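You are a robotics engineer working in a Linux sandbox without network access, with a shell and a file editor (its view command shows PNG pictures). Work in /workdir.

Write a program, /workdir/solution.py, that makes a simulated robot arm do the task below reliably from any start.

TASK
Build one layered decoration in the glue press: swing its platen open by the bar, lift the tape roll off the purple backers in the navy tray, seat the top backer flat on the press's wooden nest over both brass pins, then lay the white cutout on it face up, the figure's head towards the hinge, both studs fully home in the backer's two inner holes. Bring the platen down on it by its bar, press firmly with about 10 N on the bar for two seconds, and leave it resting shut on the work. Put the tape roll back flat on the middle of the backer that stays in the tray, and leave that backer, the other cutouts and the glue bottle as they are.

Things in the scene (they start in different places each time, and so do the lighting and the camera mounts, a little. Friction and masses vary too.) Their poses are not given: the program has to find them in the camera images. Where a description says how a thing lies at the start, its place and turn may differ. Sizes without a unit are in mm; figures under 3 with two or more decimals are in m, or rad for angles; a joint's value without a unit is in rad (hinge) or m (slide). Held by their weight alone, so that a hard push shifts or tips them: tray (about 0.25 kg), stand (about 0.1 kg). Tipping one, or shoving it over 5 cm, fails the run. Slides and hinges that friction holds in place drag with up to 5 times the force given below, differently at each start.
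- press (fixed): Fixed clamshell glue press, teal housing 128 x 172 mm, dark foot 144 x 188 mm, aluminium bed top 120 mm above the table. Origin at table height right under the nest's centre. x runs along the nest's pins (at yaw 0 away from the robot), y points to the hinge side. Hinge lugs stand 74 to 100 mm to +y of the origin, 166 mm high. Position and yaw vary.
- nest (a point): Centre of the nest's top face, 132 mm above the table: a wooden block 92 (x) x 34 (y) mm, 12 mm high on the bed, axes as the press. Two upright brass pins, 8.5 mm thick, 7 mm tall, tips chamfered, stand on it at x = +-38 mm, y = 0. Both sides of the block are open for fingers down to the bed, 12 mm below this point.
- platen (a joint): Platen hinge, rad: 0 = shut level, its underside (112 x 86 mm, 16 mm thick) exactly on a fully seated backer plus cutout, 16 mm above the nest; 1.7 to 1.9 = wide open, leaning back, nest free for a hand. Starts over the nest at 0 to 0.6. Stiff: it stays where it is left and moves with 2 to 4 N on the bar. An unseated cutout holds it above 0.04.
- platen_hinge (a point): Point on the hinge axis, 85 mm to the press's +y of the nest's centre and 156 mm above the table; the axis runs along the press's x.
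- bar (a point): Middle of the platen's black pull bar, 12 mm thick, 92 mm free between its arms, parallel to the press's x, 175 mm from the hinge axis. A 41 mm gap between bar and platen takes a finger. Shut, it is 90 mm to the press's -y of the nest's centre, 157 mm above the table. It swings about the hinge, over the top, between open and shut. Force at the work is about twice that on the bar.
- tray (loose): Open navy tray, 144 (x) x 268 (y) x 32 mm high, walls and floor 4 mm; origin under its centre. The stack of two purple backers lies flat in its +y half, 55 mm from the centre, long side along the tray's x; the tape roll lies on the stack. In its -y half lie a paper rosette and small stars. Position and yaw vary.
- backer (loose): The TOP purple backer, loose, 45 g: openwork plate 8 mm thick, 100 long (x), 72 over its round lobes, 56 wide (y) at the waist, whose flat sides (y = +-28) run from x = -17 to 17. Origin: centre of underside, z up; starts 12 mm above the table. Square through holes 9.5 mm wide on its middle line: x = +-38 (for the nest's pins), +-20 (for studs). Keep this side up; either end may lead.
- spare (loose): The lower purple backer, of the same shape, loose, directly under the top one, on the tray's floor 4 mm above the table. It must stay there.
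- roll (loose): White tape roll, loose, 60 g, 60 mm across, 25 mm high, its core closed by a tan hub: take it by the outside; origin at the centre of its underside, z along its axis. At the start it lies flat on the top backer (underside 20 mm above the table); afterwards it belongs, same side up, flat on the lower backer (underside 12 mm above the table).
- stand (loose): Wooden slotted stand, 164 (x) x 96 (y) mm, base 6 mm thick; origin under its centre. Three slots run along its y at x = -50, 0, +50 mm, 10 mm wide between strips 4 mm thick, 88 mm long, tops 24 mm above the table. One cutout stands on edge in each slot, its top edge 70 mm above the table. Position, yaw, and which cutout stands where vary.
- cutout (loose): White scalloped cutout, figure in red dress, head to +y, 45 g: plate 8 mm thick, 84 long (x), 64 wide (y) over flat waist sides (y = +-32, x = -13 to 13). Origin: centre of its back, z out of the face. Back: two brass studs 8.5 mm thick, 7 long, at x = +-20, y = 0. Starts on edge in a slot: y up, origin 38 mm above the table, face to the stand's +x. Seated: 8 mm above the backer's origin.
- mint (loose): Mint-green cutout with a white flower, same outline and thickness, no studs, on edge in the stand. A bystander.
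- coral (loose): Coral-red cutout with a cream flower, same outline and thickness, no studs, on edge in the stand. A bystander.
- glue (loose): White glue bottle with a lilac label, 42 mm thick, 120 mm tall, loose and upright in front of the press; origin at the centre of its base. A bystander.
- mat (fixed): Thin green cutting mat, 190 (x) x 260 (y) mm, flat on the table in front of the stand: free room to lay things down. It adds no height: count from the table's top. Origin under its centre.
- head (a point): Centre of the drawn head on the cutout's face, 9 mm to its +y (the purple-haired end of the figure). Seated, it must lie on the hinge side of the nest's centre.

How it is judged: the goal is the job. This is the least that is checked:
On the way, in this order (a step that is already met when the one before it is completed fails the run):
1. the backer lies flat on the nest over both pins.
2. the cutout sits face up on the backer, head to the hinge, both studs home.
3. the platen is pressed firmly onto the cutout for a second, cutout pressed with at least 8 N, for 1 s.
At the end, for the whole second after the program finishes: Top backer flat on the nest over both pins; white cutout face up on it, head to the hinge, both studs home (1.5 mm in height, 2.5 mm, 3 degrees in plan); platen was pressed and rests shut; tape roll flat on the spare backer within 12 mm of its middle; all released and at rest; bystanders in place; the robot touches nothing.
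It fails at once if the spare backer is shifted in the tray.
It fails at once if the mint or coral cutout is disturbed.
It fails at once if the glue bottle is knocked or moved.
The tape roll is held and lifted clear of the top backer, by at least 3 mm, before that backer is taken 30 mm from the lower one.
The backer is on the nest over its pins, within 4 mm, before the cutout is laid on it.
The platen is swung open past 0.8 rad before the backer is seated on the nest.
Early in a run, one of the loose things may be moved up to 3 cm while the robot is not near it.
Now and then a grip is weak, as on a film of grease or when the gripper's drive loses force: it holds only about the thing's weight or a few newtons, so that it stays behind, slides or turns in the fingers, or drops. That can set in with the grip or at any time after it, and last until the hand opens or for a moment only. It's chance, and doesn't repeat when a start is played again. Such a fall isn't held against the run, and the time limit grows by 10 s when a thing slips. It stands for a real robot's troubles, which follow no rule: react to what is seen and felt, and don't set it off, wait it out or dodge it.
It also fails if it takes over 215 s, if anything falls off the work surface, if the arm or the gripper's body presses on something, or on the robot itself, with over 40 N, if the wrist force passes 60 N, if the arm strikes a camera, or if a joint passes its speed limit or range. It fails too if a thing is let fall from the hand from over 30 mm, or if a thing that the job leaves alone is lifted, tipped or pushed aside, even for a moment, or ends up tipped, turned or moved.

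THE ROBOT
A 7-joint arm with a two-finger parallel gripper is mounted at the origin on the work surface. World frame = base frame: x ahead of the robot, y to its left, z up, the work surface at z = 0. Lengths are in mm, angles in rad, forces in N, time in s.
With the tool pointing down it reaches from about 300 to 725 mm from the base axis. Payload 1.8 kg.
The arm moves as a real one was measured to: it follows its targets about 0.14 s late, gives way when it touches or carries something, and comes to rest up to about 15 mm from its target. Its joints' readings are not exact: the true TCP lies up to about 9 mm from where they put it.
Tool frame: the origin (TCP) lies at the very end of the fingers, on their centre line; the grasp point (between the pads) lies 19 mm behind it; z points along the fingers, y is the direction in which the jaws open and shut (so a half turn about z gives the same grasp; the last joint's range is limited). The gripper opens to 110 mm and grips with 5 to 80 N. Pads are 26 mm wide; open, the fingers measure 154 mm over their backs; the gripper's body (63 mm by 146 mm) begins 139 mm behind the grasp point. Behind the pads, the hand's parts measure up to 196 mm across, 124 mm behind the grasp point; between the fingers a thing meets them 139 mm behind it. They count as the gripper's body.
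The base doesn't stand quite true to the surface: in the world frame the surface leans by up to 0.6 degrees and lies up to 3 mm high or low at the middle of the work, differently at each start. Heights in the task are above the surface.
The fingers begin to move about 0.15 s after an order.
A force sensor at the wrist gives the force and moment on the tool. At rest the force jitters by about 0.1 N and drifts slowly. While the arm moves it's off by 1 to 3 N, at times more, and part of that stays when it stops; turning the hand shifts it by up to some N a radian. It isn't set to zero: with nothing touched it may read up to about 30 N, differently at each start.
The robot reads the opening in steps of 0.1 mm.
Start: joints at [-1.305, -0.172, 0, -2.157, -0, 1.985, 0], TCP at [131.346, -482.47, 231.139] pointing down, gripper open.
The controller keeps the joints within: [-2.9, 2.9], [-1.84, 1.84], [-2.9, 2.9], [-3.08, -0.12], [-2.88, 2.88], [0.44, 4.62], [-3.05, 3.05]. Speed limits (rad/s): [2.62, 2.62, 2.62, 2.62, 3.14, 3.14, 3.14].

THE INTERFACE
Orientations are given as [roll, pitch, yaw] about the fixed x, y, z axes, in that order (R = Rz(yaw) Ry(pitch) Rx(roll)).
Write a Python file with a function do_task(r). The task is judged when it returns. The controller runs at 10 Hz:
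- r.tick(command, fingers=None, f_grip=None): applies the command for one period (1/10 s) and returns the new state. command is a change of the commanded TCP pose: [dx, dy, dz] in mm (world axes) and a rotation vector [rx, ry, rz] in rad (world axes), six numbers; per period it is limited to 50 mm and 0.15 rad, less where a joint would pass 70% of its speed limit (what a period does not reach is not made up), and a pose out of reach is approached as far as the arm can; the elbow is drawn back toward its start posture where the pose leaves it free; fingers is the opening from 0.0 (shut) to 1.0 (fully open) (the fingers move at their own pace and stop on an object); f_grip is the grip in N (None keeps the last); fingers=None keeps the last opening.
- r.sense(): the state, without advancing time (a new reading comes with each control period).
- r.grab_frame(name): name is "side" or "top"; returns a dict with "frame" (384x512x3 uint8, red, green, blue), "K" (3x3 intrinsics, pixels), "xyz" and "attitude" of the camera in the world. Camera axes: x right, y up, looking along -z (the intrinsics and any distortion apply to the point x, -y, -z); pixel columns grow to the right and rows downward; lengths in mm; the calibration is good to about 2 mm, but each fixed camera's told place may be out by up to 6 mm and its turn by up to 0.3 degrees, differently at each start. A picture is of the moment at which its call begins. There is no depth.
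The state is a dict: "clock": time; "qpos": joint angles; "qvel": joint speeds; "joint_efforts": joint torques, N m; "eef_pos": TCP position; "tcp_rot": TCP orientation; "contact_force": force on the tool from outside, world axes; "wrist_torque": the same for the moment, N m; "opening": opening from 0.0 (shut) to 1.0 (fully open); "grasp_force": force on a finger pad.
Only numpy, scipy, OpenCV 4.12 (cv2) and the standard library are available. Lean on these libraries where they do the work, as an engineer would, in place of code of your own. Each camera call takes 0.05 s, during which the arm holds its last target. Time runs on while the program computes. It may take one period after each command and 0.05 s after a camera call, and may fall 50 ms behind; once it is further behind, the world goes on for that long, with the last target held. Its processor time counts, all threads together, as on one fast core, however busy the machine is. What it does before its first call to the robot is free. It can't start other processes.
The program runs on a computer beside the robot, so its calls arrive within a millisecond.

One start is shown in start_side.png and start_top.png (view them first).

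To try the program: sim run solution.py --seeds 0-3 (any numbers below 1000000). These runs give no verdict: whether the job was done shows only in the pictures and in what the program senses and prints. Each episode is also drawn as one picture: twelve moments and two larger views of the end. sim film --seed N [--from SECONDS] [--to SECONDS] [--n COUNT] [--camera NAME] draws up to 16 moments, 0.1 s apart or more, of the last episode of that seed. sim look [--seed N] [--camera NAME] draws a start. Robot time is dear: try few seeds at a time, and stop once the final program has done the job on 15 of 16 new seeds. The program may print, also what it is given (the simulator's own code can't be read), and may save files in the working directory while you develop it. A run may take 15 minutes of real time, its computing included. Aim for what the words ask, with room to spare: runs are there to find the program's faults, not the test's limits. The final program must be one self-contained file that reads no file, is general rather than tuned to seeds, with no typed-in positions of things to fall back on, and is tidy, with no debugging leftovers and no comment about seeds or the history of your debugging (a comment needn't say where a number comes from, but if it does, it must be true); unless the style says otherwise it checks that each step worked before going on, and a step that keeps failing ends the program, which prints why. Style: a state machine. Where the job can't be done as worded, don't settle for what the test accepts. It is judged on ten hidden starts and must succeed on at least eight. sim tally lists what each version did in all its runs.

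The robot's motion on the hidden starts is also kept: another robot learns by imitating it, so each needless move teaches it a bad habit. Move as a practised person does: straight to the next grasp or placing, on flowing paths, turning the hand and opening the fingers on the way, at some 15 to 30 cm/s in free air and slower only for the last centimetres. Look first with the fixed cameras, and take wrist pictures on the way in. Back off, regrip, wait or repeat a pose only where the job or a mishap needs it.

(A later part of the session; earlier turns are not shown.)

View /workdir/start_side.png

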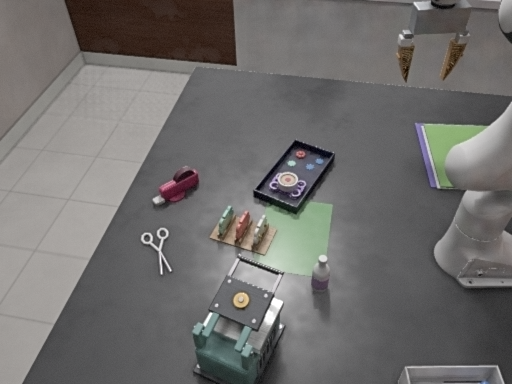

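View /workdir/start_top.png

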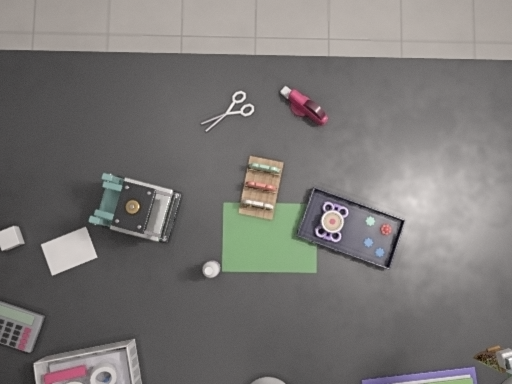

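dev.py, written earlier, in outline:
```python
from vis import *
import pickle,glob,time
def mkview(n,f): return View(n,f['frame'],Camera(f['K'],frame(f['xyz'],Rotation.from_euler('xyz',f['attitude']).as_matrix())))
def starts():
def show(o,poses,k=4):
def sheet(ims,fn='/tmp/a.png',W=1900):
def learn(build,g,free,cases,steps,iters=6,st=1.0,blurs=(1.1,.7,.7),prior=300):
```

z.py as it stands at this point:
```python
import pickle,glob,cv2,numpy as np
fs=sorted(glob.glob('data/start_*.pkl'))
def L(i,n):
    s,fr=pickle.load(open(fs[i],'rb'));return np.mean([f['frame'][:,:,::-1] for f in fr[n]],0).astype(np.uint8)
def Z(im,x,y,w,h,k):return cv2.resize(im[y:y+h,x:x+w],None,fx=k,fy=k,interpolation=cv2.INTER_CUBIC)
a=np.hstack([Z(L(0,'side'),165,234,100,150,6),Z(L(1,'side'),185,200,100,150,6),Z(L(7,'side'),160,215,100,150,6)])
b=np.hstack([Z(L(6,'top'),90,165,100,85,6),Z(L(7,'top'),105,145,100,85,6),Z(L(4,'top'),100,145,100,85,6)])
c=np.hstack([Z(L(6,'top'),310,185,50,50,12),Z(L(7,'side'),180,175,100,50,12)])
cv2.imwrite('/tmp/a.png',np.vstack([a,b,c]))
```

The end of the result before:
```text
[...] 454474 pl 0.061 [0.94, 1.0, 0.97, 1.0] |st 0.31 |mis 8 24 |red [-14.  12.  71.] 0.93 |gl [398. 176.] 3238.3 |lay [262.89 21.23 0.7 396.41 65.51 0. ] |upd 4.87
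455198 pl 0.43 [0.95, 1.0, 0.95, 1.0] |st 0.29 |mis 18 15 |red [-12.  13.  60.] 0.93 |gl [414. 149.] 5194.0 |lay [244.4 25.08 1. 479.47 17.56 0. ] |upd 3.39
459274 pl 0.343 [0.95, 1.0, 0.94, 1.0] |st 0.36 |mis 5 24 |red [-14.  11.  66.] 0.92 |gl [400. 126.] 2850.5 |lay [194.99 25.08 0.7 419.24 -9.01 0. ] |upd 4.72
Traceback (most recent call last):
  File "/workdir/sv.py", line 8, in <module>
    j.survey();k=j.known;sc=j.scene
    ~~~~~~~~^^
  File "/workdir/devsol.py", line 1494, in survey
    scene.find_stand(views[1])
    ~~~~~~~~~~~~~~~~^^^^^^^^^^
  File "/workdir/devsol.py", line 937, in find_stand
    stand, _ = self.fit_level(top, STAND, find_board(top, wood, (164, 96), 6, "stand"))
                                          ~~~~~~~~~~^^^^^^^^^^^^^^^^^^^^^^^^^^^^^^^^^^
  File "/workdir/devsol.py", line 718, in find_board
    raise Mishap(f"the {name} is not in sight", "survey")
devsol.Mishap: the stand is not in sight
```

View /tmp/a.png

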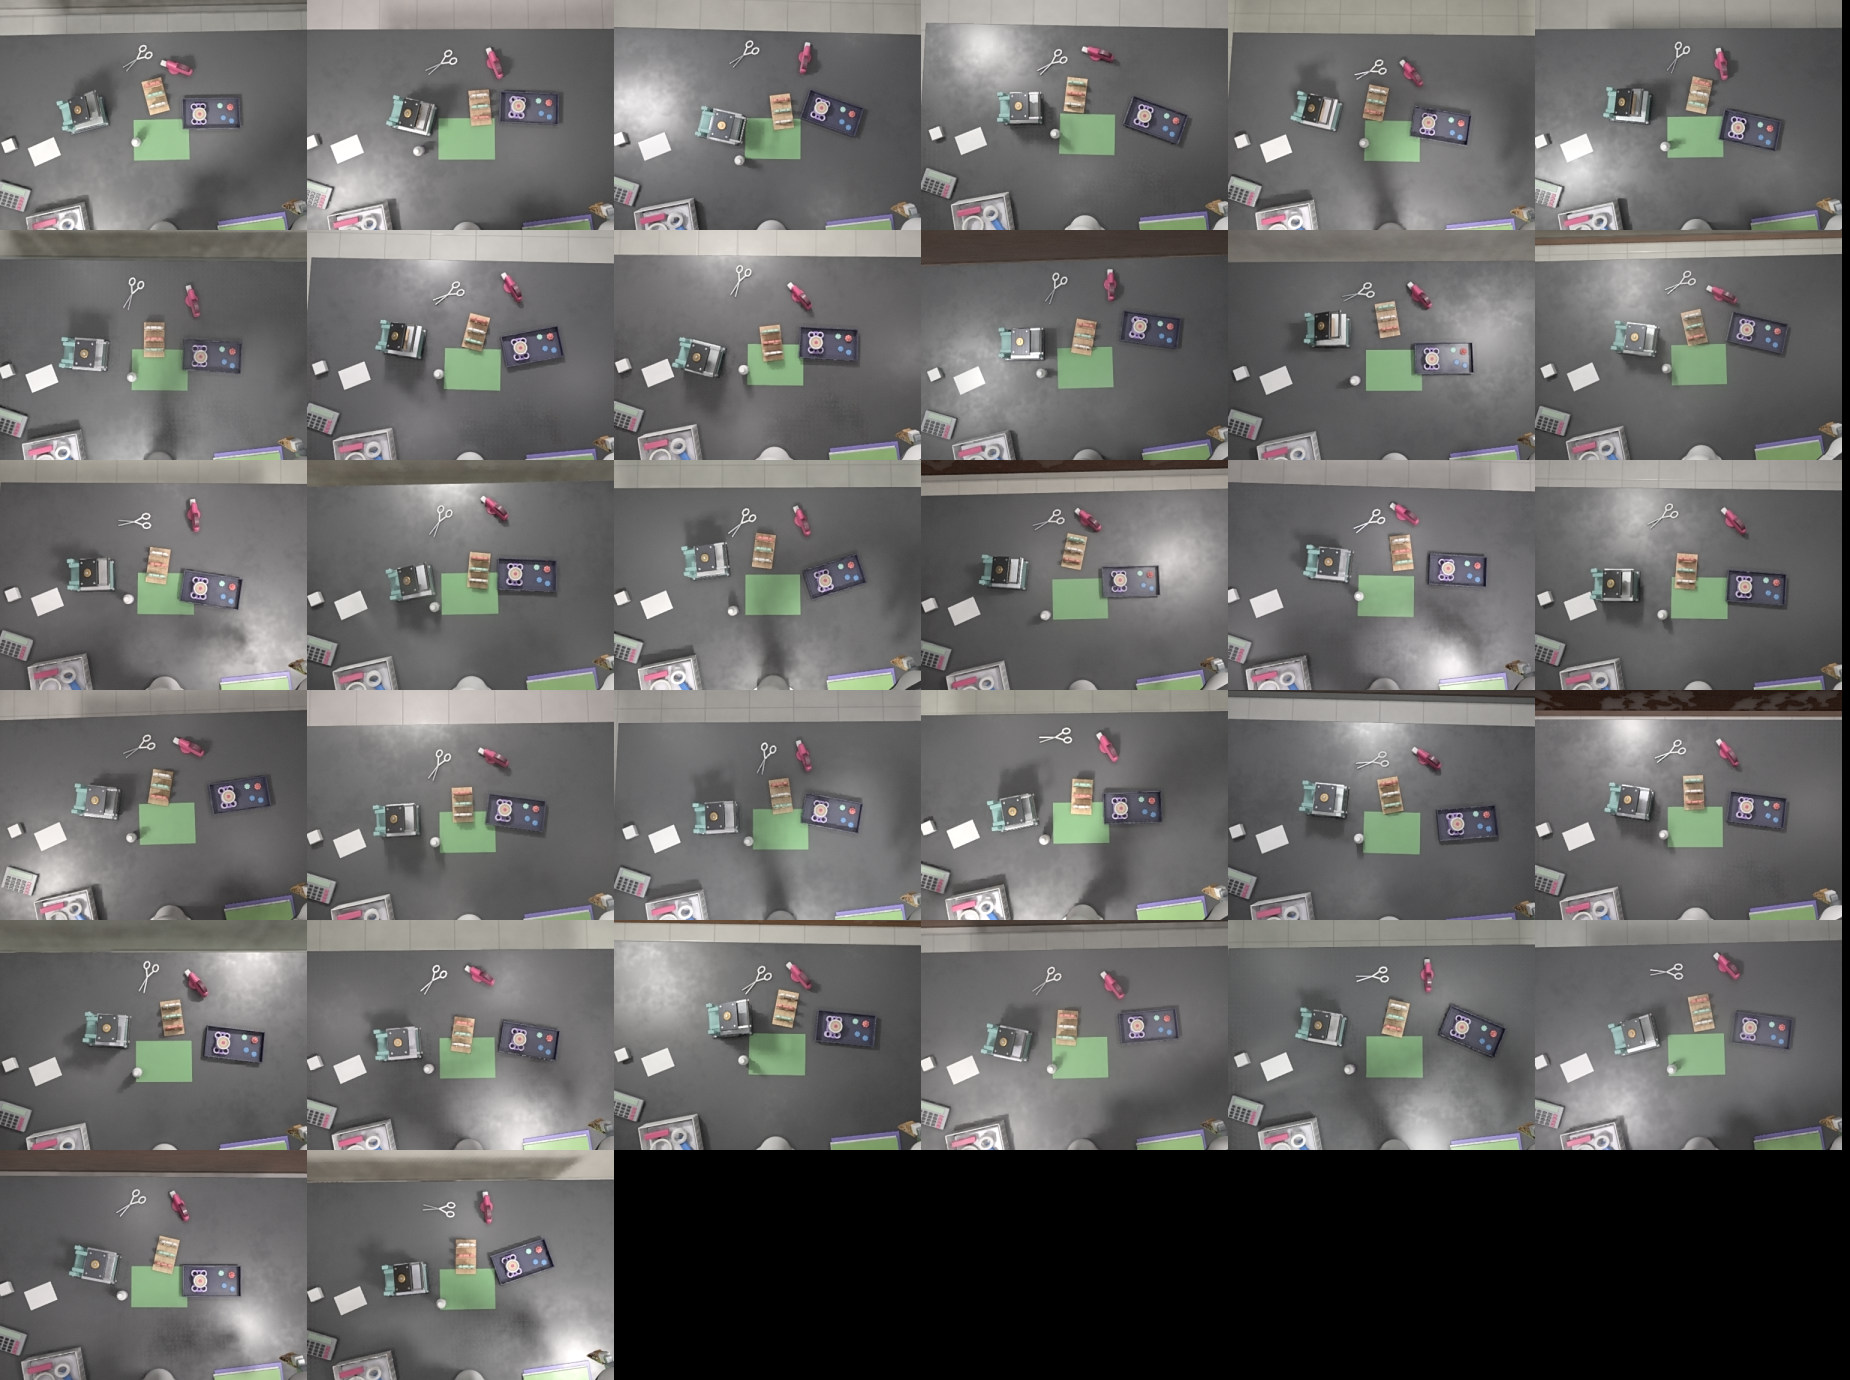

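```bash
cd /workdir && cat > t4.py <<'E'
import devsol as S,glob,pickle,io,contextlib,types,re
from devsol import *
from dev import sheet,show
ims=[];F=sorted(glob.glob('data/start_*.pkl'))
for i in(1,10,11,16,20,28):
    s,fr=pickle.load(open(F[i],'rb'));r=types.SimpleNamespace(sense=lambda:s,grab_frame=lambda n:fr[n][0]);j=Job(r);V=j.scene.look();DEV.shows.clear()
    print(F[i]);j.scene.find_press(V);j.scene.find_stack(V);t=V[1];w=np.s_[100:230,200:330]
    ims+=[cv2.resize(x,None,fx=2.4,fy=2.4,interpolation=0) for x in(t.rgb[w][...,::-1],np.dstack([mask(t,'wood')[w]*255]*3),np.dstack([np.clip((t.ycc[...,1]-t.ycc[...,2])/t.ycc[...,0]*500,0,255)[w].astype(np.uint8)]*3))]+[show(o,p,3) for o,p,_ in DEV.shows[:2]]
    ims.append(np.zeros((10,1900-sum(i.shape[1] for i in ims[-5:]),3),np.uint8))
sheet(ims)
E
python3 t4.py | sed 's/np.float..//g;s/array//g'
```

View /tmp/a.png

```text
data/start_1799216057049615040.pkl
platen 0.494 [((0.87), (1.0)), ((0.94), (1.0))]
press [('side', ([478.2, 266.1,   0. ]), (-0.252)), ('top', ([545.3, 218.2,   0. ]), (-0.252))]
  update [0. 0.] [14.61 12.65]
  update [-19.58  27.21] [2.72 2.39]
stack 0.3280770480632782
roll [('side', ([ 587.9, -228.5,   20. ]), (-0.071)), ('top', ([ 595.8, -233.6,   20. ]), (-0.071))]
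  update [0. 0.] [10.15  6.97]
  update [-1.79  2.88] [3.1  2.42]
backer [('side', ([ 584. , -228.8,   12. ]), (-0.102)), ('top', ([ 592.4, -232.3,   12. ]), (-0.112))]
  update [1.03 0.98] [9.99 6.86]
  update [0.39 0.35] [1.19 0.82]
data/start_427082.pkl
platen 0.596 [((0.96), (1.0)), ((0.96), (1.0))]
press [('side', ([626.4, 261.8,   0. ]), (-0.004)), ('top', ([607.3, 272. ,   0. ]), (-0.004))]
  update [0. 0.] [13.89 11.7 ]
  update [ 4.13 -7.55] [2.7  2.42]
stack 0.35738369822502136
roll [('side', ([ 502.3, -189.6,   20. ]), (0.079)), ('top', ([ 484.2, -171.8,   20. ]), (0.079))]
  update [-2.52 -2.46] [10.22  7.18]
  update [ 2.29 -0.02] [1.57 1.  ]
backer [('side', ([ 493.8, -167. ,   12. ]), (0.066)), ('top', ([ 485.4, -174. ,   12. ]), (-0.0))]
  update [-2.28 -3.37] [10.23  7.33]
  update [-8.08  3.54] [1.07 0.74]
data/start_427473.pkl
platen 0.177 [((0.95), (1.0)), ((0.95), (1.0))]
press [('side', ([562.4, 256.6,   0. ]), (-0.149)), ('top', ([555.9, 260.9,   0. ]), (-0.149))]
  update [0. 0.] [13.98 11.98]
  update [ 1.65 -2.6 ] [2.65 2.38]
stack 0.3447914719581604
roll [('side', ([ 601.7, -240.1,   20. ]), (-0.371)), ('top', ([ 593.1, -227.9,   20. ]), (-0.371))]
  update [-0.84 -0.93] [9.85 6.76]
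  update [ 2.54 -0.81] [1.59 1.03]
backer [('side', ([ 605.4, -234.2,   12. ]), (-0.237)), ('top', ([ 595.4, -228.2,   12. ]), (-0.242))]
  update [-0.85 -2.05] [9.78 6.78]
  update [-1.42 -0.65] [1.1  0.76]
data/start_434913.pkl
platen 0.079 [((0.94), (1.0)), ((0.97), (1.0))]
press [('side', ([573.5, 248.4,   0. ]), (-0.079)), ('top', ([574.4, 232.8,   0. ]), (-0.079))]
  update [0. 0.] [13.72 11.42]
  update [-6.33  0.2 ] [2.79 2.41]
stack 0.31036582589149475
roll [('side', ([ 572.6, -277. ,   20. ]), (-0.071)), ('top', ([ 573.9, -292.2,   20. ]), (-0.071))]
  update [-0.35  2.38] [9.59 6.38]
  update [0.72 0.23] [1.71 1.04]
backer [('side', ([ 569.6, -282.7,   12. ]), (-0.051)), ('top', ([ 570.1, -289.4,   12. ]), (-0.015))]
  update [-0.2   1.97] [9.47 6.32]
  update [ 3.17 -0.08] [1.18 0.76]
data/start_439077.pkl
platen 0.285 [((0.94), (1.0)), ((0.96), (1.0))]
press [('side', ([499.6, 264.9,   0. ]), (0.059)), ('top', ([501.6, 269.5,   0. ]), (0.059))]
  update [0. 0.] [14.36 12.24]
  update [1.79 0.81] [2.66 2.35]
stack 0.3249739706516266
roll [('side', ([ 535.2, -186.6,   20. ]), (-0.071)), ('top', ([ 535.8, -182.5,   20. ]), (-0.071))]
  update [ 0.53 -0.61] [10.28  7.15]
  update [-0.27 -0.52] [1.55 0.98]
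backer [('side', ([ 532. , -189.4,   12. ]), (-0.19)), ('top', ([ 532.1, -183.7,   12. ]), (-0.165))]
  update [ 0.26 -0.51] [10.16  7.1 ]
  update [ 0.51 -0.37] [1.09 0.75]
data/start_459422.pkl
platen 0.298 [((0.94), (1.0)), ((0.96), (1.0))]
press [('side', ([570.2, 306.5,   0. ]), (-0.177)), ('top', ([571.5, 304. ,   0. ]), (-0.177))]
  update [0. 0.] [14.25 12.39]
  update [-1.02  0.55] [2.7  2.41]
stack 0.28619179129600525
roll [('side', ([ 572.9, -284.6,   20. ]), (-0.371)), ('top', ([ 575.3, -295.3,   20. ]), (-0.371))]
  update [0.12 0.42] [9.63 6.44]
  update [-2.97  0.42] [1.92 1.13]
backer [('side', ([ 580.2, -296.2,   12. ]), (-0.366)), ('top', ([ 579. , -294.3,   12. ]), (-0.38))]
  update [0.05 1.69] [9.45 6.28]
  update [ 3.97 -1.23] [1.23 0.78]
/workdir/t4.py:8: RuntimeWarning: divide by zero encountered in divide
  ims+=[cv2.resize(x,None,fx=2.4,fy=2.4,interpolation=0) for x in(t.rgb[w][...,::-1],np.dstack([mask(t,'wood')[w]*255]*3),np.dstack([np.clip((t.ycc[...,1]-t.ycc[...,2])/t.ycc[...,0]*500,0,255)[w].astype(np.uint8)]*3))]+[show(o,p,3) for o,p,_ in DEV.shows[:2]]
```

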